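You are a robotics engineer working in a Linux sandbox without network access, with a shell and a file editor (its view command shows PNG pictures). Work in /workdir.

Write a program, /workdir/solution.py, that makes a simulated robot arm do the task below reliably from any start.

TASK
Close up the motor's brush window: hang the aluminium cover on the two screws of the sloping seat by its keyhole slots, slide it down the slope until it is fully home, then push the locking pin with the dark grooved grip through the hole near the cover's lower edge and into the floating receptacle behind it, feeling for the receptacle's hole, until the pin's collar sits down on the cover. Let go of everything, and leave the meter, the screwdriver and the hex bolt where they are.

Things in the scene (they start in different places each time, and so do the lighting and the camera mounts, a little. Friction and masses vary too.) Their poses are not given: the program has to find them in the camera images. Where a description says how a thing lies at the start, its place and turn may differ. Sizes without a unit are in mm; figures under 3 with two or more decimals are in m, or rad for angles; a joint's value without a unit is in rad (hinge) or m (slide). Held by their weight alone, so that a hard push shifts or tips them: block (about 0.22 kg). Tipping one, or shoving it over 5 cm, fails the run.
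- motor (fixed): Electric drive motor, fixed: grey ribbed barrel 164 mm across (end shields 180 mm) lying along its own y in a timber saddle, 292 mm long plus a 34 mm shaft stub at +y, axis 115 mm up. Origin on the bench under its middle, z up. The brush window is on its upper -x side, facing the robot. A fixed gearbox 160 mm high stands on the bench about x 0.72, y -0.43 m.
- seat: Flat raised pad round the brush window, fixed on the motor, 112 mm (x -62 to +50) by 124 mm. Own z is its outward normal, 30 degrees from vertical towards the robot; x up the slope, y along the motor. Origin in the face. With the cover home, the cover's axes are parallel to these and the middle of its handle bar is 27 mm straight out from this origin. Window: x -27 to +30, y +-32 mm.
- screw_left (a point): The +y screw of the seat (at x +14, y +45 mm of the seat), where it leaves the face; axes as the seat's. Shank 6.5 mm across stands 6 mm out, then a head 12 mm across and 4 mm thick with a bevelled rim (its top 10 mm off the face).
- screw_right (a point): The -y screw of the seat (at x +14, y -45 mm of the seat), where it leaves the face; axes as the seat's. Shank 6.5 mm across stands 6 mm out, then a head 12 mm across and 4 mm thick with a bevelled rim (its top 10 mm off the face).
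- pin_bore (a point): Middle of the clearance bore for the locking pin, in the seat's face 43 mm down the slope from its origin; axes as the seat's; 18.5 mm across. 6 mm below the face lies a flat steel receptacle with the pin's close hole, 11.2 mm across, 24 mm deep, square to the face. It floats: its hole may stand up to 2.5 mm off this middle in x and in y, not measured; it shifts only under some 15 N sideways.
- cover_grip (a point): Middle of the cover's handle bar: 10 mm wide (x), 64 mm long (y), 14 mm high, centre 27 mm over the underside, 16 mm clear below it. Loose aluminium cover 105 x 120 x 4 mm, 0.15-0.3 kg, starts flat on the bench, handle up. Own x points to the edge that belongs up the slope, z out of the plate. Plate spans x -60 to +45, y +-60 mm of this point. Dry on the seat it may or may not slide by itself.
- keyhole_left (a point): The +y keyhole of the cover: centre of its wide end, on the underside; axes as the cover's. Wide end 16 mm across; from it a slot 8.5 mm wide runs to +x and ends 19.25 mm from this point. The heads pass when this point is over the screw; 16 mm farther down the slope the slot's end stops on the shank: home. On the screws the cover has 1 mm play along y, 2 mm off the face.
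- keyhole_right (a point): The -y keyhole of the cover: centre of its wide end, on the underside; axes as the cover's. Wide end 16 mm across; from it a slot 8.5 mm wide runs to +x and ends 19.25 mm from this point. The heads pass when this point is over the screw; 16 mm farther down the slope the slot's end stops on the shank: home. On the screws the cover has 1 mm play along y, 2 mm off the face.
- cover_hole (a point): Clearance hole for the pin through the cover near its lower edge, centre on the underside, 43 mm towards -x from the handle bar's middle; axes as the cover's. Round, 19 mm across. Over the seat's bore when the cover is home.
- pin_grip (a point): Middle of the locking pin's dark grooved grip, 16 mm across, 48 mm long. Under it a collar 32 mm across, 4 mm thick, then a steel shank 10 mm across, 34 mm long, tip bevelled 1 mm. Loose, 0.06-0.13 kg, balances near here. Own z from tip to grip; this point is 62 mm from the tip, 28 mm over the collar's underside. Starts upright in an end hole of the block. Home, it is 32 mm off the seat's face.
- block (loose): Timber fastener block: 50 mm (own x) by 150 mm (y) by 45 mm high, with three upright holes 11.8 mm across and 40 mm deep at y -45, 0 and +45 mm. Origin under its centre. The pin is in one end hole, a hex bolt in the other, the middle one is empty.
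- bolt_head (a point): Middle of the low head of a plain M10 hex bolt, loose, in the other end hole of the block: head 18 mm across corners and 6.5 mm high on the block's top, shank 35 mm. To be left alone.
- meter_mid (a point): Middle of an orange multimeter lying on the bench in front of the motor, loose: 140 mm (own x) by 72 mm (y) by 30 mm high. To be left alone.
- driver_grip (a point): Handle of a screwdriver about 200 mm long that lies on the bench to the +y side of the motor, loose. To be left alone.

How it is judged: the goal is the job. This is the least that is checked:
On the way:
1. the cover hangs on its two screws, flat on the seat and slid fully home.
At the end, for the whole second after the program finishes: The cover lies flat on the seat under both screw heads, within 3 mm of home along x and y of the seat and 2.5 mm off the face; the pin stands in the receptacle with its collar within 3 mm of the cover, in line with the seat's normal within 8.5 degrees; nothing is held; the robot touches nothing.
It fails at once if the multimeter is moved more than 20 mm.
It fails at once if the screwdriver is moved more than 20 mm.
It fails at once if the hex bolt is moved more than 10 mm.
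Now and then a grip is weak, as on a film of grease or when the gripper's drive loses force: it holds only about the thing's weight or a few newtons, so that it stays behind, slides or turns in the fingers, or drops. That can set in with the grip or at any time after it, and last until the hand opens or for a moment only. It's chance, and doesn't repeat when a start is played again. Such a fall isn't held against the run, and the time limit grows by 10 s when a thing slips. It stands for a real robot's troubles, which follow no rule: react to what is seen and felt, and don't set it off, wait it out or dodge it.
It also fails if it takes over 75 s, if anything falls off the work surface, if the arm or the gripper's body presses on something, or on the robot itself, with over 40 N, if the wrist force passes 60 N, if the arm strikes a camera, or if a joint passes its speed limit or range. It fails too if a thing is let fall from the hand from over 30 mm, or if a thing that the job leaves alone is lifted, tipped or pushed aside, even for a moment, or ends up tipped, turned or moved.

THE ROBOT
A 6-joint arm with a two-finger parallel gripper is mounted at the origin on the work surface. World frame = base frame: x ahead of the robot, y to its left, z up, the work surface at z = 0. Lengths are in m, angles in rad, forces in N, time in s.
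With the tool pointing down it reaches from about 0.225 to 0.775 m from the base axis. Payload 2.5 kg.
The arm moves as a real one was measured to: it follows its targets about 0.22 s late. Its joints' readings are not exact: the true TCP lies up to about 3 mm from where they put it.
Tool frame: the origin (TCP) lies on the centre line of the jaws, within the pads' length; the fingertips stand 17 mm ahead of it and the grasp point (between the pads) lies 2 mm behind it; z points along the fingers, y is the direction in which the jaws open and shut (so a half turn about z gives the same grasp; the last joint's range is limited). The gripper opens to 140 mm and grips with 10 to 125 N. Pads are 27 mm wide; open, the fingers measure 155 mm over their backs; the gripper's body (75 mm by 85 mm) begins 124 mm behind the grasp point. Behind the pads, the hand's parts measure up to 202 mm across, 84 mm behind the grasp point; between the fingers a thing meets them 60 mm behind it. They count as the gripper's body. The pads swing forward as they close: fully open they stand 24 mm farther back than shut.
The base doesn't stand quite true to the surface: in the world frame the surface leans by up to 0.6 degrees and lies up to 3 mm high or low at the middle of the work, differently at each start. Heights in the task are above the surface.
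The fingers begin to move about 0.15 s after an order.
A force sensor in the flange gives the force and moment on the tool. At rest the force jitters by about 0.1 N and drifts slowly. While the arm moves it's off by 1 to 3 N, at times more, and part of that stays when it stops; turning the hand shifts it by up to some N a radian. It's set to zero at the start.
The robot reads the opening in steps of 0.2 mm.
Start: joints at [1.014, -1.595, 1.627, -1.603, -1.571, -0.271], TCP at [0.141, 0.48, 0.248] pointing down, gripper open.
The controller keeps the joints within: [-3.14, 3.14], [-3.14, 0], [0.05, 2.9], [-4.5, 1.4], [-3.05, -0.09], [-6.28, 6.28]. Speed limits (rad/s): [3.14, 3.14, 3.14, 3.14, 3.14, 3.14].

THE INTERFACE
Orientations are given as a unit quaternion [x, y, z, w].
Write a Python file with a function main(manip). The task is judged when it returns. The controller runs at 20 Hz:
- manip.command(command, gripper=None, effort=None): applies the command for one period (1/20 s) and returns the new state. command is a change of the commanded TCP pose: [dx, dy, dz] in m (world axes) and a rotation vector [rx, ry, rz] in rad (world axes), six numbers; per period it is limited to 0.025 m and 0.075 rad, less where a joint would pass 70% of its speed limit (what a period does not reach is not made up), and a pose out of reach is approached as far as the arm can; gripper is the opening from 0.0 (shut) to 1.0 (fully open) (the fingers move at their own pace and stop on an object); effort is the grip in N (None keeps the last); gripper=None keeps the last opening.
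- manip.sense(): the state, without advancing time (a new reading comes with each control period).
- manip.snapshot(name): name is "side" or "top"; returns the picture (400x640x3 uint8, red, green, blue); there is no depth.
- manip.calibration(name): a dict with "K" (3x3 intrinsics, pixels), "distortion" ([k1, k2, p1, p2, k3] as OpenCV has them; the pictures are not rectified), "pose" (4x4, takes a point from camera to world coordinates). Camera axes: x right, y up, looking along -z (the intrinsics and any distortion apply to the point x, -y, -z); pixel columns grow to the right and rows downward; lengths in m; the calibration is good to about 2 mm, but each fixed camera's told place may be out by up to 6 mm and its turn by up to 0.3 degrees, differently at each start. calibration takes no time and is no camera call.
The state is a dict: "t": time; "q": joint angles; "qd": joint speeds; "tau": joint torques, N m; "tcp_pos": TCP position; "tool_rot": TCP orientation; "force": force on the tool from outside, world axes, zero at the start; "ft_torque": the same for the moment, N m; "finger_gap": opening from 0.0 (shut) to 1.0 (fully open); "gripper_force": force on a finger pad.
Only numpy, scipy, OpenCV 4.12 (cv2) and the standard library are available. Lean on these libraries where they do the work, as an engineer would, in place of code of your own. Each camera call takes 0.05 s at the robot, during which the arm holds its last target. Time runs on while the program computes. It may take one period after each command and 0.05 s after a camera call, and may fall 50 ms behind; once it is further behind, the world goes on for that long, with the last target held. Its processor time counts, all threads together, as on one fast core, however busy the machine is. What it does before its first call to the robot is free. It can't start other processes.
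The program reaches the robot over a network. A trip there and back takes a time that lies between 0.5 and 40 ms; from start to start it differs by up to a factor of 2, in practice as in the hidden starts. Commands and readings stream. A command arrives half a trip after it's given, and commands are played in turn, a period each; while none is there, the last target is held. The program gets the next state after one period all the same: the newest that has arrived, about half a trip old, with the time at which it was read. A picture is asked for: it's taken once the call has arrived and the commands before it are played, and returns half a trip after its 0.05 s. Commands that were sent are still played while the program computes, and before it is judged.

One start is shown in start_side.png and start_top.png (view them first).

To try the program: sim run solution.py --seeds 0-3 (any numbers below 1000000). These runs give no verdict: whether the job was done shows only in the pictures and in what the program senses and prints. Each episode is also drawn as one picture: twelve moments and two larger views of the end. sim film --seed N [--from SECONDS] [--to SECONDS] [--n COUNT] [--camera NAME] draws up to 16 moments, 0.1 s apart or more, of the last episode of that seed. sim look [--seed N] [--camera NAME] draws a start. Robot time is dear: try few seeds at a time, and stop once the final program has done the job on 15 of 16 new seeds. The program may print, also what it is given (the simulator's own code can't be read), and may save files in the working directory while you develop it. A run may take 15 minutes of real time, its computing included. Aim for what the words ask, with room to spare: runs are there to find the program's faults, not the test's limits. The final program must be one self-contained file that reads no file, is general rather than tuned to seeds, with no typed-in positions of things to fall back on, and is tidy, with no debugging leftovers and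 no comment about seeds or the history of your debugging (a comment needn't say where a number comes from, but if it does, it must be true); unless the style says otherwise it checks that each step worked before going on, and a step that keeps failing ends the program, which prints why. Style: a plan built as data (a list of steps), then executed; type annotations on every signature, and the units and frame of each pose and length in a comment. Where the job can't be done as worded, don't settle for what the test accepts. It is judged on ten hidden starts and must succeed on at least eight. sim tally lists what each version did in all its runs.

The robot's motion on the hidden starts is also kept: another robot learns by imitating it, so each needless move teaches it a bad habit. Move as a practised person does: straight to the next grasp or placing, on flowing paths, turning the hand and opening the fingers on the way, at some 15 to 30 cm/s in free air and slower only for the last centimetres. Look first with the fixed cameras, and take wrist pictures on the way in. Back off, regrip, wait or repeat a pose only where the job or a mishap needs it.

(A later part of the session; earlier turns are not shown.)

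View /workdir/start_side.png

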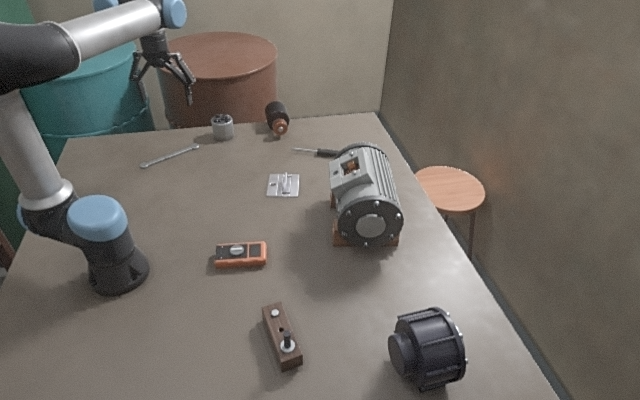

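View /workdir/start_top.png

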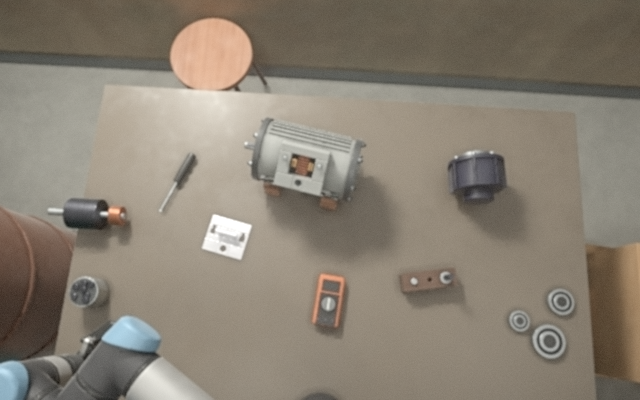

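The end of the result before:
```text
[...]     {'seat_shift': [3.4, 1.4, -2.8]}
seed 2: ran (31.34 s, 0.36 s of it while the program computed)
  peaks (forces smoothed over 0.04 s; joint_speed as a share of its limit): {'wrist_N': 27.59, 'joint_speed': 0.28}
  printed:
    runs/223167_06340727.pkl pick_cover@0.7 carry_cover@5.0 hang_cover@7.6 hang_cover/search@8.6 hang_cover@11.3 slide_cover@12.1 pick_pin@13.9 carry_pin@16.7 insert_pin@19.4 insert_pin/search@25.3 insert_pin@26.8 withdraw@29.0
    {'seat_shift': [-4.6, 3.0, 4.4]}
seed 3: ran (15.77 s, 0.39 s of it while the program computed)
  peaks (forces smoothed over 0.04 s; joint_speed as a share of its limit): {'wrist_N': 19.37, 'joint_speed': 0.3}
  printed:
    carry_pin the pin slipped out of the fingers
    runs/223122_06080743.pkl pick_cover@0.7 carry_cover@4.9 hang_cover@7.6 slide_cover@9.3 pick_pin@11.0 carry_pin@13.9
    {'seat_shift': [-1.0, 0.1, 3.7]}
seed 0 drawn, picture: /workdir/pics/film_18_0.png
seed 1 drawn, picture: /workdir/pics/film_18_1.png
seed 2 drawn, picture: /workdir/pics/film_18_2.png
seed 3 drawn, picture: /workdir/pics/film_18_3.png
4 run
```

```bash
cd /workdir; cat > show.py <<'E'
import pickle,sys,glob,numpy as np
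from scipy.spatial.transform import Rotation as R
np.set_printoptions(precision=2,suppress=True,linewidth=220,formatter={'float':lambda x:'%7.2f'%x})
d=pickle.load(open(glob.glob('runs/*%s*'%sys.argv[1])[0],'rb')); t0,t1=map(float,sys.argv[2:4]); k=int(sys.argv[4]) if len(sys.argv)>4 else 1
S=d['scene']['seat'] if len(sys.argv)<6 else np.eye(4); Si=np.linalg.inv(S); P=lambda p:(Si[:3,:3]@p+Si[:3,3])*1e3
for l in [l for l in d['log'] if t0<=l['t']<=t1][::k]:
    print('%5.2f'%l['t'],l['w'][-2][:8].ljust(8) if len(l['w'])<3 or l['w'][-2]!='step' else l['w'][-3][:8].ljust(8),P(l['cp']),P(l['tcp_pos']),'F',(l['force']-l['bias'])@S[:3,:3],'M',l['ft_torque']@S[:3,:3],'%.1f %.1f'%(l['finger_gap']*140,l['gripper_force']))
E
python3 show.py 223095 4.2 7 2 w; echo; python3 show.py 223122 13.3 16 2 w; echo; python3 show.py 223127 8.6 13 2;
```

```bash
cd /workdir; python3 show.py 223167 7.6 13.6 2; echo;  python3 show.py 223167 19.6 29 2
```

View /workdir/pics/film_18_3.png

View /workdir/pics/film_18_0.png

```text
 4.22 fly      [ 436.22 -246.07   32.57] [ 434.76 -241.87   52.85] F [  -3.80   -0.81    0.03] M [  -0.05    0.12    0.00] 44.9 0.0
 4.32 settle   [ 436.22 -246.07   32.56] [ 435.54 -244.24   42.42] F [  -4.78    0.12   -0.96] M [  -0.02    0.16   -0.00] 44.9 0.0
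 4.42 settle   [ 436.22 -246.07   32.56] [ 435.91 -245.29   36.93] F [  -5.05    0.34   -0.48] M [  -0.01    0.15   -0.00] 44.9 0.0
 4.52 grasp    [ 436.22 -246.07   32.56] [ 436.06 -245.72   34.38] F [  -4.70   -0.22    0.06] M [  -0.02    0.16    0.00] 44.9 0.0
 4.62 grasp    [ 436.22 -246.07   32.56] [ 436.15 -245.92   33.31] F [  -5.00   -0.35    0.08] M [  -0.00    0.17    0.00] 39.1 0.0
 4.72 grasp    [ 436.22 -246.07   32.56] [ 436.19 -246.01   32.87] F [  -4.86    0.02    0.34] M [  -0.00    0.16    0.01] 14.3 0.0
 4.82 grasp    [ 436.22 -246.07   32.56] [ 436.47 -246.32   33.11] F [  -5.92    0.76    7.71] M [   0.34    0.54    0.01] 7.0 61.3
 4.98 fly      [ 436.22 -246.07   37.06] [ 436.48 -246.32   33.11] F [  -5.29    0.34    5.38] M [   0.12    0.34    0.03] 7.0 61.2
 5.08 fly      [ 436.22 -246.07   47.56] [ 436.16 -245.99   33.80] F [  -4.35   -0.18   -1.30] M [   0.01    0.03    0.00] 9.8 5.8
 5.18 fly      [ 436.32 -245.84   64.06] [ 436.13 -245.94   38.29] F [  -4.78   -0.84   -1.59] M [   0.01    0.04    0.00] 9.8 4.8
 5.28 fly      [ 437.12 -244.06   86.47] [ 436.19 -245.95   47.62] F [  -4.58   -0.55   -2.04] M [  -0.04    0.27    0.02] 9.8 3.9
 5.38 fly      [ 439.22 -239.42  113.48] [ 436.64 -245.56   62.46] F [  -4.46    0.27   -1.06] M [  -0.03    0.14   -0.00] 0.3 0.0

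13.34 settle   [ 465.46  286.96   74.10] [ 465.67  286.49   80.67] F [  -0.04    0.15    2.81] M [   0.01    0.02    0.00] 44.9 0.0
13.44 grasp    [ 465.46  286.96   74.10] [ 465.55  286.77   76.91] F [   0.42    0.31    2.83] M [   0.01    0.02    0.01] 44.9 0.0
13.54 grasp    [ 465.46  286.96   74.10] [ 465.48  286.87   75.25] F [   0.21    0.47    2.69] M [   0.02    0.01    0.00] 44.9 0.0
13.64 grasp    [ 465.46  286.96   74.10] [ 465.47  286.92   74.57] F [   0.94    0.59    3.04] M [   0.01    0.01   -0.00] 26.8 0.0
13.74 grasp    [ 465.46  286.96   74.10] [ 465.65  286.99   74.55] F [  -0.50   -0.24    7.17] M [  -0.14    0.30   -0.00] 13.3 58.7
13.91 fly      [ 465.46  286.96   75.60] [ 465.66  287.02   74.47] F [  -0.15    0.17    6.92] M [  -0.06    0.16    0.01] 13.3 59.3
14.01 fly      [ 465.46  286.96   83.10] [ 465.41  286.93   74.49] F [   0.32    0.27    1.93] M [   0.00    0.02   -0.01] 15.7 6.6
14.11 fly      [ 465.46  286.96   96.60] [ 465.33  286.90   76.99] F [   0.03    0.67    1.54] M [   0.01   -0.02    0.00] 15.7 4.1
14.21 fly      [ 465.46  286.96  116.10] [ 465.32  286.91   83.80] F [   0.01    0.03    1.63] M [  -0.01    0.04    0.00] 15.7 3.6
14.31 fly      [ 465.46  286.81  141.60] [ 465.46  286.96   95.84] F [   0.55    0.55    0.96] M [  -0.00    0.06    0.01] 15.7 2.6
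14.41 fly      [ 465.47  283.94  169.43] [ 465.77  286.96  113.52] F [   0.60    0.16    1.35] M [   0.01    0.04    0.01] 14.7 3.5

 8.60 press    [  16.00   -0.00   40.90] [  15.59    0.05   43.81] F [  -0.69    0.86   -0.04] M [   0.06    1.38   -0.00] 7.3 60.6
 8.70 press    [  16.00    0.00   39.70] [  15.60    0.05   42.35] F [  -0.69    0.31    0.08] M [   0.05    1.39   -0.01] 7.3 60.6
 8.80 press    [  16.00    0.00   38.50] [  15.60    0.05   41.05] F [  -0.65    0.56   -0.08] M [   0.05    1.39   -0.01] 7.3 60.6
 8.90 press    [  16.00    0.00   37.30] [  15.61    0.04   39.81] F [  -0.49    0.38    0.45] M [   0.06    1.39   -0.01] 7.3 60.6
 9.00 press    [  16.00    0.00   36.10] [  15.61    0.05   38.59] F [  -0.56    0.34    0.02] M [   0.05    1.38    0.00] 7.3 60.6
 9.10 press    [  16.00    0.00   34.90] [  15.61    0.05   37.39] F [  -0.65    0.01    0.49] M [   0.06    1.39   -0.00] 7.3 60.6
 9.20 press    [  16.00    0.01   36.39] [  15.99    0.08   36.52] F [  -0.21    1.76    7.34] M [   0.48    1.38   -0.08] 7.3 61.4
 9.30 press    [  16.00    0.05   35.72] [  16.28    0.08   36.15] F [  -0.07    2.07    7.99] M [   0.46    1.27   -0.10] 7.3 61.4
 9.40 press    [  16.00    0.10   35.66] [  16.30    0.11   36.16] F [  -0.14    2.04    7.46] M [   0.49    1.22   -0.10] 7.3 61.4
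 9.50 press    [  16.00    0.15   35.64] [  16.31    0.12   36.13] F [  -0.25    2.08    8.03] M [   0.46    1.28   -0.10] 7.3 61.4
 9.60 search   [  16.47    0.28   35.43] [  16.32    0.14   36.10] F [  -0.25    1.91    8.46] M [   0.43    1.34   -0.11] 7.3 61.5
 9.70 search   [  16.32    0.78   35.43] [  16.49    0.41   35.83] F [   2.58    2.67    2.90] M [   0.77    0.39    0.07] 7.3 60.9
 9.80 search   [  16.55    0.52   35.43] [  16.57    0.61   35.66] F [   1.95    1.81    3.36] M [   0.51    0.50    0.07] 7.3 60.9
 9.90 press    [  16.59    0.56   34.76] [  16.53    0.78   35.57] F [   1.46    1.74    3.08] M [   0.50    0.61    0.07] 7.3 60.9
10.00 press    [  16.61    0.60   34.99] [  16.64    0.84   35.38] F [   1.43    2.46    2.49] M [   0.69    0.62    0.05] 7.3 60.9
10.10 press    [  16.64    0.67   34.19] [  16.73    0.90   35.19] F [   1.34    2.57    2.82] M [   0.72    0.62    0.06] 7.3 60.9
10.20 press    [  16.67    0.74   34.59] [  16.84    0.94   34.92] F [   2.11    2.41    3.52] M [   0.75    0.57    0.09] 7.3 60.9
10.30 press    [  16.73    0.77   34.02] [  16.79    1.15   34.44] F [   2.99    2.70   -0.75] M [   1.02    0.21    0.16] 7.3 60.5
10.40 press    [  16.80    0.84   33.22] [  16.80    1.26   34.23] F [   2.67    3.14    0.16] M [   1.06    0.34    0.14] 7.3 60.6
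10.50 press    [  16.88    0.93   32.42] [  16.90    1.28   33.89] F [   2.78    2.96    0.90] M [   0.96    0.36    0.13] 7.3 60.6
10.60 press    [  16.95    1.01   31.62] [  16.97    1.30   33.30] F [   2.82    2.68    0.40] M [   0.89    0.37    0.13] 7.3 60.6
10.70 press    [  17.02    1.08   30.62] [  17.00    1.35   32.56] F [   2.31    2.44    0.68] M [   0.80    0.46    0.12] 7.3 60.6
10.80 press    [  17.08    1.14   29.42] [  17.02    1.39   31.73] F [   2.00    2.19    0.66] M [   0.74    0.55    0.10] 7.3 60.6
10.90 press    [  17.13    1.20   28.22] [  17.03    1.41   30.73] F [   2.22    1.93    0.46] M [   0.61    0.68    0.09] 7.3 60.6
11.00 press    [  17.17    1.24   27.02] [  16.97    1.39   29.58] F [   0.03    0.08   -0.01] M [   0.06    1.34   -0.01] 7.3 60.6
11.10 press    [  17.17    1.24   25.82] [  16.72    1.25   28.27] F [  -0.32    0.44   -0.25] M [   0.04    1.38    0.00] 7.3 60.6
11.20 press    [  17.17    1.24   24.62] [  16.88    1.19   27.27] F [  -1.52    0.40   10.44] M [   0.31    1.90   -0.01] 7.3 61.7
11.30 press    [  17.10    1.25   26.68] [  17.65    1.01   27.13] F [  -5.13    1.19   22.22] M [   0.65    2.92   -0.03] 7.3 63.0
11.40 press    [  16.95    1.26   26.66] [  17.74    1.01   27.19] F [  -2.23    0.21   15.49] M [   0.37    2.08   -0.04] 7.3 62.3
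11.50 slide_co [  15.68    1.26   27.42] [  17.69    0.95   27.24] F [   0.35   -0.94   10.60] M [   0.00    1.18   -0.03] 7.3 61.8
11.60 slide_co [  13.18    1.25   27.42] [  17.27    1.06   27.30] F [   0.91   -0.02    6.85] M [   0.17    0.98   -0.01] 7.3 61.4
11.70 slide_co [  10.68    1.25   27.42] [  15.72    1.21   27.35] F [   0.23   -0.17    4.29] M [   0.23    1.08   -0.04] 7.3 61.1
11.80 slide_co [   8.18    1.25   27.42] [  13.64    1.26   27.38] F [   0.31    0.12    3.33] M [   0.23    1.13   -0.04] 7.3 61.0
11.90 slide_co [   5.68    1.25   27.42] [  11.31    1.27   27.40] F [   0.77    0.27    3.30] M [   0.22    1.15   -0.05] 7.3 61.0
12.00 slide_co [   4.48    1.25   27.42] [   8.87    1.28   27.39] F [   0.63   -0.52    2.21] M [   0.21    1.19   -0.05] 7.3 60.9
12.10 slide_co [   3.28    1.25   27.42] [   6.84    1.27   27.42] F [   0.71    0.17    2.65] M [   0.23    1.17   -0.05] 7.3 61.0
12.20 slide_co [   2.08    1.25   27.42] [   5.19    1.27   27.44] F [   0.68    0.48    2.76] M [   0.21    1.16   -0.05] 7.3 61.0
12.30 slide_co [   0.88    1.25   27.42] [   4.26    1.29   27.60] F [   6.60    0.08    0.61] M [   0.05   -0.72    0.24] 7.3 60.7
12.40 slide_co [   2.14    1.25   27.42] [   3.66    1.30   27.89] F [  11.30   -0.74   -0.69] M [  -0.01   -2.44    0.37] 7.3 60.6
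12.50 slide_co [   1.67    1.25   27.42] [   3.44    1.35   28.14] F [  13.58   -0.19   -1.56] M [  -0.02   -3.24    0.37] 7.3 60.5
12.60 slide_co [   1.64    1.25   27.42] [   3.43    1.36   28.16] F [  13.59   -0.39   -1.10] M [  -0.02   -3.23    0.36] 7.3 60.5
12.70 release  [   3.23    1.36   28.36] [   3.44    1.37   28.18] F [  13.54   -0.36   -1.63] M [  -0.08   -3.22    0.37] 7.3 60.4
12.80 release  [   3.23    1.36   28.36] [   3.59    1.49   28.29] F [  10.31    0.25   -2.29] M [   0.08   -2.19    0.37] 7.3 60.4
12.90 release  [   3.23    1.36   28.36] [   2.91    1.38   28.14] F [   1.40    0.63    1.73] M [   0.03    0.97   -0.00] 25.4 0.0
13.00 fly      [   3.23    1.36   29.86] [   3.05    1.36   28.25] F [   1.28    0.11    2.00] M [   0.04    0.94   -0.01] 40.0 0.0
```

```text
 7.62 press    [  16.00    0.00   52.00] [  15.57   -0.02   54.77] F [   0.10   -0.09    0.23] M [   0.02    1.40   -0.00] 6.7 61.0
 7.72 press    [  16.00    0.00   49.00] [  15.63    0.00   53.86] F [   0.04    0.05   -0.35] M [   0.00    1.41   -0.00] 6.7 61.0
 7.82 press    [  16.00    0.00   46.00] [  15.63    0.01   51.89] F [  -0.02    0.17    0.28] M [   0.01    1.40    0.00] 6.7 61.0
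 7.92 press    [  16.00    0.00   43.90] [  15.61    0.01   49.34] F [   0.30   -0.35    0.09] M [   0.01    1.41    0.00] 6.7 61.0
 8.02 press    [  16.00    0.00   42.70] [  15.57    0.01   46.69] F [   0.72   -0.29    0.17] M [   0.01    1.42    0.01] 6.7 61.0
 8.12 press    [  16.00    0.00   41.50] [  15.56    0.01   44.63] F [   0.40    0.09    2.08] M [  -0.00    1.46    0.01] 6.7 61.2
 8.22 press    [  16.00   -0.01   43.49] [  16.00   -0.01   43.54] F [  -2.17   -1.13   13.38] M [   0.10    2.36    0.05] 6.7 62.3
 8.32 press    [  15.91   -0.02   42.74] [  16.25    0.05   43.24] F [  -3.57   -0.99   16.42] M [   0.22    2.89   -0.03] 6.7 62.7
 8.42 press    [  15.82   -0.03   42.80] [  16.22    0.07   43.33] F [  -3.00   -0.84   14.80] M [   0.27    2.66   -0.01] 6.7 62.5
 8.52 press    [  15.74   -0.03   42.85] [  16.19    0.06   43.37] F [  -2.36   -0.88   14.21] M [   0.29    2.51   -0.00] 6.7 62.5
 8.62 search   [  16.35    0.22   42.67] [  16.16    0.07   43.41] F [  -2.28   -1.01   13.81] M [   0.28    2.36    0.00] 6.7 62.4
 8.72 search   [  16.20    0.72   42.67] [  16.24    0.12   43.37] F [  -3.41   -1.37   15.23] M [   0.13    2.83    0.01] 6.7 62.6
 8.82 search   [  15.51    0.89   42.67] [  16.38    0.25   43.36] F [  -3.08   -2.04   15.84] M [  -0.05    2.85   -0.03] 6.7 62.7
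 8.92 search   [  14.80    0.42   42.67] [  16.36    0.43   43.40] F [  -1.93   -2.78   15.24] M [  -0.29    2.39   -0.01] 6.7 62.6
 9.02 search   [  14.51   -0.51   42.67] [  16.17    0.42   43.48] F [   0.27   -2.23   13.89] M [  -0.15    1.58   -0.03] 6.7 62.4
 9.12 search   [  14.82   -1.50   42.67] [  15.91    0.29   43.54] F [   2.49    0.14   12.27] M [   0.51    0.83   -0.09] 6.7 62.2
 9.22 search   [  15.64   -2.24   42.67] [  15.61   -0.06   43.46] F [   1.21    1.72   10.77] M [   1.18    1.14   -0.08] 6.7 62.2
 9.32 search   [  16.76   -2.50   42.67] [  15.53   -0.60   43.32] F [  -0.87    3.15   12.18] M [   1.70    1.88   -0.07] 6.7 62.2
 9.42 search   [  17.90   -2.23   42.67] [  15.83   -0.92   43.23] F [  -4.07    4.97   14.96] M [   2.29    3.02   -0.08] 6.7 62.5
 9.52 search   [  18.86   -1.50   42.67] [  16.32   -1.07   43.13] F [  -7.85    4.97   18.70] M [   2.33    4.48   -0.18] 6.7 63.0
 9.62 search   [  19.46   -0.44   42.67] [  16.97   -0.99   43.09] F [ -11.40    4.11   22.55] M [   1.99    5.75   -0.28] 6.7 63.6
 9.72 search   [  19.63    0.79   42.67] [  17.79   -0.65   43.16] F [ -10.30    3.34   24.85] M [   1.53    5.82   -0.31] 6.7 64.0
 9.82 search   [  19.35    2.02   42.67] [  18.45   -0.23   43.25] F [ -13.30   -0.58   25.30] M [   0.18    6.38   -0.41] 6.7 64.3
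 9.92 search   [  18.66    3.08   42.67] [  18.77    0.38   43.29] F [ -12.52   -3.82   25.27] M [  -0.75    6.20   -0.44] 6.7 64.4
10.02 search   [  17.66    3.87   42.67] [  20.11    1.60   43.92] F [   0.67   -2.30   19.03] M [  -0.45    1.43    0.11] 6.7 63.1
10.12 search   [  16.59    4.22   42.67] [  19.94    2.26   44.04] F [   1.90   -3.55   17.46] M [  -0.83    1.06    0.03] 6.7 63.0
10.22 search   [  15.60    4.20   42.67] [  19.22    3.09   44.06] F [   2.70   -2.66   17.35] M [  -0.58    0.78    0.01] 6.7 62.9
10.32 search   [  14.56    3.95   42.67] [  18.35    3.65   44.06] F [   3.16   -1.73   16.17] M [  -0.29    0.59   -0.01] 6.7 62.8
10.42 search   [  13.60    3.43   42.67] [  17.36    3.89   44.04] F [   3.34   -0.90   16.18] M [   0.00    0.52   -0.02] 6.7 62.7
10.52 search   [  12.72    2.65   42.67] [  16.21    3.84   43.90] F [   2.94   -0.21   13.46] M [   0.27    0.61   -0.06] 6.7 62.5
10.62 search   [  11.75    1.52   42.67] [  14.63    3.57   43.41] F [   0.18   -0.89    0.66] M [  -0.47    1.53    0.05] 6.7 61.1
10.72 search   [  13.28    3.14   42.67] [  12.61    2.72   42.44] F [   0.96    1.01   -0.55] M [   0.01    1.43    0.01] 6.7 61.0
10.82 press    [  13.29    3.14   41.87] [  12.10    2.27   42.33] F [   0.81   -0.11   -0.44] M [  -0.01    1.44   -0.00] 6.7 61.0
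10.92 press    [  13.29    3.14   41.07] [  12.44    2.63   42.13] F [   0.78   -0.23   -0.20] M [   0.02    1.40    0.00] 6.7 61.0
11.02 press    [  13.29    3.14   40.27] [  12.67    2.91   41.60] F [   0.61   -0.43   -0.19] M [   0.02    1.41   -0.01] 6.7 61.0
11.12 press    [  13.29    3.14   39.47] [  12.78    3.05   40.92] F [   0.49   -0.06    0.05] M [   0.02    1.41   -0.00] 6.7 61.0
11.22 press    [  13.29    3.14   38.67] [  12.83    3.12   40.17] F [   0.52    0.22    0.19] M [   0.02    1.40   -0.00] 6.7 61.0
11.32 press    [  13.29    3.14   37.47] [  12.85    3.14   39.38] F [   0.63   -0.09    0.50] M [   0.02    1.40   -0.01] 6.7 61.0
11.42 press    [  13.29    3.14   36.27] [  12.87    3.15   38.49] F [   0.71    0.06    0.28] M [   0.01    1.40   -0.00] 6.7 61.0
11.52 press    [  13.29    3.14   35.07] [  12.87    3.15   37.42] F [   0.48   -0.25   -0.24] M [   0.01    1.40   -0.01] 6.7 61.0
11.62 press    [  13.29    3.14   33.87] [  12.86    3.15   36.29] F [   0.12    0.30   -0.21] M [   0.01    1.41   -0.00] 6.7 61.0
11.72 press    [  13.29    3.14   32.67] [  12.87    3.16   35.12] F [   0.75   -0.07   -0.01] M [   0.02    1.41   -0.00] 6.7 61.0
11.82 press    [  13.29    3.14   34.07] [  13.27    3.18   34.34] F [  -1.69   -0.55   14.04] M [   0.12    2.20    0.01] 6.7 62.4
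11.92 press    [  13.24    3.14   33.79] [  13.81    3.21   34.32] F [  -2.25   -0.27   16.58] M [   0.11    2.30    0.00] 6.7 62.7
12.02 press    [  13.21    3.14   33.83] [  13.79    3.21   34.35] F [  -0.50   -0.26   12.54] M [   0.15    1.74    0.00] 6.7 62.3
12.12 slide_co [  11.96    3.14   34.55] [  13.77    3.21   34.36] F [   0.90   -0.09   10.34] M [   0.17    1.32    0.01] 6.7 62.1
12.22 slide_co [   9.46    3.14   34.55] [  13.43    3.18   34.40] F [   2.30   -0.18    6.35] M [   0.22    0.98   -0.03] 6.7 61.7
12.32 slide_co [   6.96    3.14   34.55] [  11.93    3.20   34.45] F [   1.60   -0.21    4.12] M [   0.23    1.06   -0.04] 6.7 61.5
12.42 slide_co [   4.46    3.14   34.55] [   9.88    3.21   34.50] F [   1.47   -0.09    3.34] M [   0.20    1.10   -0.04] 6.7 61.4
12.52 slide_co [   1.96    3.14   34.55] [   7.58    3.21   34.53] F [   1.56   -0.38    2.33] M [   0.19    1.13   -0.03] 6.7 61.4
12.62 slide_co [   0.11    3.14   34.55] [   5.13    3.17   34.52] F [   1.48   -0.89    2.79] M [  -0.02    1.08   -0.03] 6.7 61.3
12.72 slide_co [  -1.09    3.13   34.55] [   2.90    3.11   34.58] F [   1.60   -0.81    3.03] M [  -0.04    1.12   -0.03] 6.7 61.3
12.82 slide_co [  -2.29    3.13   34.55] [   1.01    3.12   34.56] F [   1.08   -0.53    3.17] M [  -0.01    1.10   -0.04] 6.7 61.3
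12.92 slide_co [  -3.49    3.13   34.55] [  -0.50    3.13   34.56] F [   1.00   -0.72    3.06] M [   0.02    1.11   -0.04] 6.7 61.3
13.02 slide_co [  -4.69    3.13   34.55] [  -1.84    3.13   34.56] F [   1.21   -0.52    2.70] M [   0.04    1.11   -0.03] 6.7 61.3
13.12 slide_co [  -5.89    3.13   34.55] [  -3.06    3.13   34.57] F [   2.88   -0.53    1.77] M [   0.01    0.60    0.05] 6.7 61.3
13.22 slide_co [  -7.09    3.13   34.55] [  -3.77    3.09   34.74] F [   7.51   -0.77   -1.19] M [  -0.08   -1.07    0.33] 6.7 61.0
13.32 slide_co [  -5.87    3.13   34.55] [  -4.34    3.03   34.99] F [  11.18   -0.67   -1.78] M [  -0.16   -2.30    0.50] 6.7 61.0
13.42 slide_co [  -6.24    3.13   34.55] [  -4.48    3.01   35.10] F [  11.78   -1.11   -2.39] M [  -0.15   -2.55    0.54] 6.7 60.9
13.52 slide_co [  -6.32    3.12   34.55] [  -4.56    3.00   35.15] F [  12.26   -0.96   -2.07] M [  -0.15   -2.72    0.56] 6.7 61.0

19.60 press    [ -47.56    0.00   80.35] [ -47.68    0.02   86.44] F [  -0.10   -0.15    0.87] M [   0.00    1.10    0.02] 14.6 25.9
19.70 press    [ -47.56    0.00   77.35] [ -47.69    0.01   83.89] F [   0.03   -0.42    0.52] M [   0.01    1.11   -0.01] 14.6 25.9
19.80 press    [ -47.56    0.00   74.35] [ -47.70    0.01   81.08] F [   0.22    0.01    0.71] M [   0.01    1.11    0.01] 14.6 25.9
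19.90 press    [ -47.56    0.00   71.35] [ -47.69   -0.00   78.17] F [  -0.35    0.24    0.32] M [  -0.00    1.11    0.01] 14.6 25.9
20.00 press    [ -47.56   -0.00   68.35] [ -47.70    0.00   75.20] F [  -0.01   -0.24    0.01] M [  -0.00    1.11    0.01] 14.6 25.9
20.10 press    [ -47.56   -0.00   66.25] [ -47.70    0.01   72.21] F [  -0.33   -0.24    0.40] M [  -0.00    1.11    0.01] 14.6 25.9
20.20 press    [ -47.56   -0.00   65.05] [ -47.72    0.00   69.39] F [  -0.22    0.17    0.29] M [   0.00    1.11   -0.00] 14.6 25.9
20.30 press    [ -47.56   -0.00   63.85] [ -47.71    0.01   67.32] F [  -0.03   -0.30    0.42] M [  -0.00    1.11    0.01] 14.6 25.9
20.40 press    [ -47.56   -0.00   62.65] [ -47.73   -0.00   65.65] F [   0.29    0.03    0.19] M [   0.00    1.11    0.00] 14.6 25.9
20.50 press    [ -47.56    0.00   61.45] [ -47.72    0.00   64.26] F [   0.19    0.10    0.26] M [  -0.00    1.11    0.00] 14.6 25.9
20.60 press    [ -47.56    0.00   60.25] [ -47.72    0.00   62.99] F [   0.19    0.00    0.23] M [  -0.01    1.12    0.00] 14.6 25.9
20.70 press    [ -47.56    0.00   57.25] [ -47.71    0.01   61.74] F [   0.25    0.19    0.25] M [   0.00    1.12    0.00] 14.6 25.9
20.80 press    [ -47.56    0.00   54.25] [ -47.68    0.01   60.02] F [  -0.18   -0.22    2.23] M [  -0.01    1.19    0.01] 14.6 26.1
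20.90 press    [ -47.56    0.00   58.52] [ -47.54   -0.01   57.78] F [  -0.59   -0.78    4.55] M [  -0.02    1.36   -0.00] 14.7 25.9
21.00 press    [ -47.56   -0.00   56.22] [ -47.59   -0.01   56.43] F [   0.05    0.14    3.39] M [  -0.03    1.20    0.01] 14.7 25.9
21.10 press    [ -47.56   -0.00   54.43] [ -47.62    0.00   56.53] F [   0.26    0.58    1.27] M [  -0.01    1.10    0.01] 14.7 25.7
21.20 press    [ -47.56   -0.00   55.92] [ -47.50   -0.00   56.09] F [  -0.89   -0.07    4.45] M [  -0.03    1.36    0.00] 14.7 26.1
21.30 press    [ -47.57   -0.00   55.00] [ -47.55   -0.01   55.28] F [  -0.63    0.26    4.04] M [  -0.02    1.25    0.01] 14.7 26.0
21.40 press    [ -47.57   -0.00   54.80] [ -47.53    0.00   55.29] F [  -0.49    0.09    3.72] M [  -0.02    1.30    0.01] 14.7 25.9
21.50 press    [ -47.57   -0.00   54.73] [ -47.52   -0.00   55.14] F [  -0.39    0.22    4.04] M [  -0.03    1.31    0.01] 14.7 25.9
21.60 press    [ -47.57   -0.00   54.56] [ -47.52   -0.00   55.00] F [  -0.55   -0.02    4.42] M [  -0.03    1.33    0.00] 14.7 25.9
21.70 press    [ -47.57   -0.00   54.43] [ -47.52   -0.00   54.86] F [  -0.22   -0.07    4.38] M [  -0.02    1.32    0.01] 14.7 25.9
21.80 press    [ -47.57   -0.00   54.29] [ -47.52   -0.00   54.72] F [  -0.42   -0.11    4.10] M [  -0.01    1.32    0.00] 14.7 25.9
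21.90 press    [ -47.57   -0.00   54.16] [ -47.52   -0.00   54.59] F [  -0.35   -0.29    4.01] M [  -0.02    1.33    0.00] 14.7 25.9
22.00 press    [ -47.57   -0.00   54.01] [ -47.52    0.00   54.44] F [  -0.11   -0.34    4.07] M [  -0.02    1.32   -0.00] 14.7 25.9
22.10 press    [ -47.57   -0.00   53.88] [ -47.52   -0.00   54.31] F [  -0.22   -0.35    3.95] M [  -0.02    1.33    0.00] 14.7 25.9
22.20 press    [ -47.57   -0.00   53.74] [ -47.52    0.00   54.17] F [  -0.39   -0.15    4.23] M [  -0.01    1.32    0.00] 14.7 25.9
22.30 press    [ -47.57   -0.00   53.60] [ -47.52   -0.00   54.03] F [   0.01    0.02    4.10] M [  -0.03    1.31    0.01] 14.7 25.9
22.40 press    [ -47.57   -0.00   53.46] [ -47.52   -0.00   53.89] F [  -0.22   -0.41    4.04] M [  -0.02    1.33    0.01] 14.7 25.9
22.50 press    [ -47.57   -0.00   53.33] [ -47.52   -0.00   53.76] F [  -0.45   -0.64    4.06] M [  -0.01    1.33    0.00] 14.7 25.9
22.60 press    [ -47.57   -0.00   53.18] [ -47.53   -0.00   53.61] F [  -0.43   -0.70    3.87] M [  -0.01    1.33   -0.00] 14.7 25.9
22.70 press    [ -47.57   -0.00   53.05] [ -47.52   -0.00   53.48] F [  -0.16   -0.61    4.19] M [  -0.02    1.33    0.00] 14.7 25.9
22.80 press    [ -47.57   -0.00   52.91] [ -47.52   -0.00   53.34] F [  -0.29   -0.81    4.14] M [  -0.02    1.32   -0.00] 14.7 25.9
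22.90 press    [ -47.57   -0.00   52.77] [ -47.52   -0.00   53.20] F [  -0.32   -0.49    4.23] M [  -0.02    1.32    0.00] 14.7 25.9
23.00 press    [ -47.57   -0.00   52.63] [ -47.52   -0.00   53.06] F [  -0.29   -0.56    4.46] M [  -0.02    1.32    0.00] 14.7 25.9
23.10 press    [ -47.57   -0.00   52.49] [ -47.52   -0.00   52.93] F [  -0.22   -0.26    4.27] M [  -0.02    1.33    0.00] 14.9 25.9
23.20 press    [ -47.57   -0.00   52.36] [ -47.52   -0.00   52.78] F [  -0.14   -0.26    4.49] M [  -0.02    1.32   -0.00] 14.9 25.9
23.30 press    [ -47.57   -0.00   52.21] [ -47.52   -0.01   52.65] F [  -0.15   -0.35    4.48] M [  -0.03    1.32    0.00] 14.9 25.9
23.40 press    [ -47.57   -0.00   52.08] [ -47.53   -0.01   52.51] F [  -0.36   -0.09    4.48] M [  -0.02    1.32    0.00] 14.9 25.9
23.50 press    [ -47.57   -0.00   51.94] [ -47.52   -0.01   52.37] F [  -0.42   -0.57    4.95] M [  -0.02    1.32   -0.00] 14.9 25.9
23.60 press    [ -47.57   -0.00   51.80] [ -47.53   -0.01   52.23] F [  -0.57   -0.54    4.75] M [  -0.02    1.31    0.00] 14.9 25.9
23.70 press    [ -47.57   -0.00   51.66] [ -47.52   -0.01   52.09] F [  -0.29   -0.47    4.80] M [  -0.02    1.31    0.00] 14.9 25.9
23.80 press    [ -47.57   -0.00   51.52] [ -47.52   -0.01   51.95] F [  -0.16   -0.46    4.71] M [  -0.02    1.32   -0.01] 14.9 25.9
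23.90 press    [ -47.57   -0.01   51.38] [ -47.52   -0.00   51.81] F [  -0.32   -0.51    4.97] M [  -0.03    1.32    0.00] 14.9 25.9
24.00 press    [ -47.57   -0.01   51.24] [ -47.53   -0.01   51.67] F [  -0.26   -0.33    4.72] M [  -0.02    1.32   -0.00] 14.9 25.9
24.10 press    [ -47.57   -0.01   51.10] [ -47.53   -0.00   51.53] F [  -0.16   -0.44    4.56] M [  -0.02    1.32    0.01] 14.9 25.9
24.20 press    [ -47.57   -0.01   50.96] [ -47.53   -0.00   51.39] F [  -0.07   -0.40    4.91] M [  -0.02    1.33    0.01] 14.9 25.9
24.30 press    [ -47.57   -0.01   50.82] [ -47.53   -0.00   51.25] F [  -0.10   -0.18    4.77] M [  -0.03    1.32    0.00] 14.9 25.9
24.40 press    [ -47.57   -0.01   50.68] [ -47.52   -0.00   51.11] F [  -0.08   -0.53    4.55] M [  -0.03    1.33    0.01] 14.9 25.9
24.50 press    [ -47.57   -0.01   50.54] [ -47.53   -0.00   50.97] F [   0.00   -0.46    4.51] M [  -0.02    1.33    0.01] 14.9 25.9
24.60 press    [ -47.57   -0.01   50.40] [ -47.53   -0.00   50.83] F [   0.04   -0.41    4.70] M [  -0.02    1.33   -0.00] 14.9 25.9
24.70 press    [ -47.57   -0.01   50.26] [ -47.52   -0.00   50.70] F [   0.06   -0.31    4.86] M [   0.01    1.37    0.00] 14.9 26.1
24.80 press    [ -47.57   -0.01   50.15] [ -47.49    0.02   50.61] F [  -0.51   -0.18    6.33] M [   0.04    1.51   -0.00] 14.9 26.1
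24.90 press    [ -47.57   -0.01   50.07] [ -47.44    0.03   50.54] F [  -0.41   -0.30    7.36] M [   0.06    1.51   -0.01] 14.9 26.0
25.00 press    [ -47.57   -0.01   50.00] [ -47.40    0.04   50.47] F [  -0.82    0.06    8.38] M [   0.10    1.66    0.01] 14.9 26.1
25.10 press    [ -47.58   -0.01   49.95] [ -47.37    0.06   50.42] F [  -0.78    0.02    9.06] M [   0.13    1.76   -0.01] 15.0 26.0
25.20 press    [ -47.58   -0.01   49.91] [ -47.31    0.05   50.39] F [  -0.92   -0.15    8.81] M [   0.11    1.61    0.00] 15.0 26.0
25.30 search   [ -47.30    0.06   49.67] [ -47.29    0.06   50.36] F [  -1.10   -0.04    9.21] M [   0.14    1.70   -0.00] 15.0 26.0
25.40 search   [ -47.23    0.33   49.67] [ -47.24    0.08   50.30] F [  -1.53    0.10   10.59] M [   0.16    1.89   -0.01] 15.0 26.2
25.50 search   [ -47.59    0.53   49.67] [ -47.07    0.15   50.22] F [  -1.73   -0.28   11.02] M [   0.10    1.86   -0.01] 15.0 26.1
25.60 search   [ -48.06    0.28   49.67] [ -47.08    0.32   50.18] F [  -1.31   -0.70   11.17] M [   0.04    1.83    0.00] 15.0 26.0
25.70 search   [ -48.25   -0.31   49.67] [ -47.21    0.36   50.19] F [  -0.72   -0.28   10.65] M [   0.08    1.48   -0.01] 15.0 25.8
25.80 search   [ -48.00   -0.93   49.67] [ -47.35    0.24   50.23] F [   0.63    0.49    9.72] M [   0.34    1.08   -0.00] 15.0 25.6
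25.90 search   [ -47.41   -1.33   49.67] [ -47.41   -0.08   50.25] F [   0.90    0.67    9.38] M [   0.48    1.04   -0.01] 15.0 26.0
26.00 search   [ -46.67   -1.37   49.67] [ -47.30   -0.52   50.23] F [   0.10    1.28   10.36] M [   0.56    1.37    0.00] 15.0 26.7
26.10 search   [ -45.98   -1.03   49.67] [ -46.99   -0.85   50.19] F [  -0.51    0.59   10.19] M [   0.38    1.61   -0.00] 15.0 25.8
26.20 search   [ -45.51   -0.42   49.67] [ -46.52   -0.99   50.10] F [  -0.94   -0.01    8.66] M [   0.20    1.69    0.00] 15.0 24.7
26.30 search   [ -46.30   -0.97   49.67] [ -46.11   -0.87   49.80] F [   1.14   -0.49    0.27] M [   0.03    0.68   -0.00] 15.0 20.1
26.40 press    [ -46.29   -0.97   48.87] [ -45.98   -0.69   49.64] F [   0.38   -0.51    0.37] M [   0.01    0.85    0.00] 15.0 20.1
26.50 press    [ -46.29   -0.97   48.07] [ -46.04   -0.81   49.43] F [   0.83   -0.39    0.28] M [   0.04    0.69   -0.01] 14.9 25.1
26.60 press    [ -46.28   -0.97   47.27] [ -46.08   -0.87   48.95] F [   1.16   -0.76    0.45] M [   0.08    0.58   -0.01] 14.9 25.2
26.70 press    [ -46.26   -0.98   46.47] [ -46.09   -0.91   48.30] F [   1.26   -0.75    0.47] M [   0.09    0.50   -0.02] 14.9 25.2
26.80 press    [ -46.23   -0.98   43.47] [ -46.08   -0.90   47.55] F [   1.52   -0.45    1.13] M [   0.11    0.49   -0.01] 14.9 25.2
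26.90 press    [ -46.19   -0.98   41.37] [ -46.06   -0.92   46.15] F [   1.68   -0.47    1.12] M [   0.11    0.51   -0.00] 14.9 25.2
27.00 press    [ -46.16   -0.98   40.17] [ -46.04   -0.94   44.11] F [   1.18    0.14    0.60] M [   0.11    0.47    0.01] 14.9 25.2
27.10 press    [ -46.13   -0.98   38.97] [ -46.03   -0.95   42.32] F [   1.67    0.34    0.69] M [   0.12    0.47    0.01] 14.9 25.2
27.20 press    [ -46.10   -0.98   37.77] [ -46.01   -0.94   40.84] F [   1.54    0.01    0.33] M [   0.12    0.50    0.00] 14.9 25.2
27.30 press    [ -46.06   -0.98   36.57] [ -45.99   -0.94   39.51] F [   1.69    0.10    0.95] M [   0.13    0.53   -0.00] 14.9 25.2
27.40 press    [ -46.04   -0.98   35.37] [ -45.97   -0.93   38.25] F [   1.46   -0.00    1.13] M [   0.13    0.56    0.00] 14.9 25.2
27.50 press    [ -46.01   -0.98   34.17] [ -45.95   -0.93   37.03] F [   1.73   -0.05    0.74] M [   0.13    0.59   -0.00] 14.9 25.2
27.60 press    [ -45.98   -0.98   32.97] [ -45.94   -0.93   35.81] F [   1.41   -0.34    0.83] M [   0.13    0.62    0.00] 14.9 25.2
27.70 press    [ -45.95   -0.98   31.77] [ -45.93   -0.93   34.59] F [   1.56    0.21    0.90] M [   0.13    0.65    0.01] 14.9 25.2
27.80 press    [ -45.92   -0.98   30.57] [ -45.91   -0.94   33.38] F [   1.67    0.34    0.64] M [   0.13    0.67    0.01] 14.9 25.2
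27.90 press    [ -45.89   -0.98   29.37] [ -45.89   -0.93   32.18] F [   1.38    0.04    0.88] M [   0.14    0.69    0.01] 14.9 25.2
28.00 press    [ -45.87   -0.98   28.17] [ -45.88   -0.93   30.97] F [   1.42    0.56    0.31] M [   0.14    0.73    0.01] 14.9 25.2
28.10 press    [ -45.86   -0.98   26.97] [ -45.86   -0.92   29.77] F [   1.35    0.43    0.70] M [   0.13    0.75    0.01] 14.9 25.2
28.20 press    [ -45.84   -0.98   25.77] [ -45.85   -0.92   28.56] F [   1.39    0.30    0.92] M [   0.14    0.77    0.01] 14.9 25.2
28.30 press    [ -45.81   -0.98   24.57] [ -45.83   -0.92   27.36] F [   1.06    0.12    0.76] M [   0.15    0.78    0.01] 14.9 25.2
28.40 press    [ -45.79   -0.98   26.26] [ -45.53   -0.94   26.47] F [  -2.60    0.15   17.57] M [   0.09    2.13   -0.01] 14.9 33.2
28.50 press    [ -45.88   -0.98   25.90] [ -44.97   -0.95   26.44] F [  -2.40   -0.25   18.87] M [   0.05    2.17    0.00] 14.9 35.1
28.60 press    [ -45.91   -0.98   25.98] [ -45.01   -0.96   26.49] F [   0.22   -0.15   12.45] M [   0.09    1.25   -0.00] 15.0 27.9
28.70 insert_p [ -45.03   -0.96   26.50] [ -45.05   -0.96   26.52] F [   1.74   -0.40    9.67] M [   0.11    0.78    0.00] 15.0 25.2
28.80 release  [ -45.03   -0.96   26.50] [ -45.06   -0.94   26.58] F [   1.69   -0.27    7.05] M [   0.09    0.83   -0.01] 15.0 23.9
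28.90 release  [ -45.03   -0.96   26.50] [ -45.06   -0.95   26.56] F [  -1.46   -0.58    3.05] M [  -0.05    1.57    0.01] 21.1 0.9
29.00 fly      [ -45.03   -0.96   28.00] [ -45.17   -0.95   26.43] F [   0.91   -0.22    1.13] M [   0.00    0.94    0.01] 36.0 0.0
```

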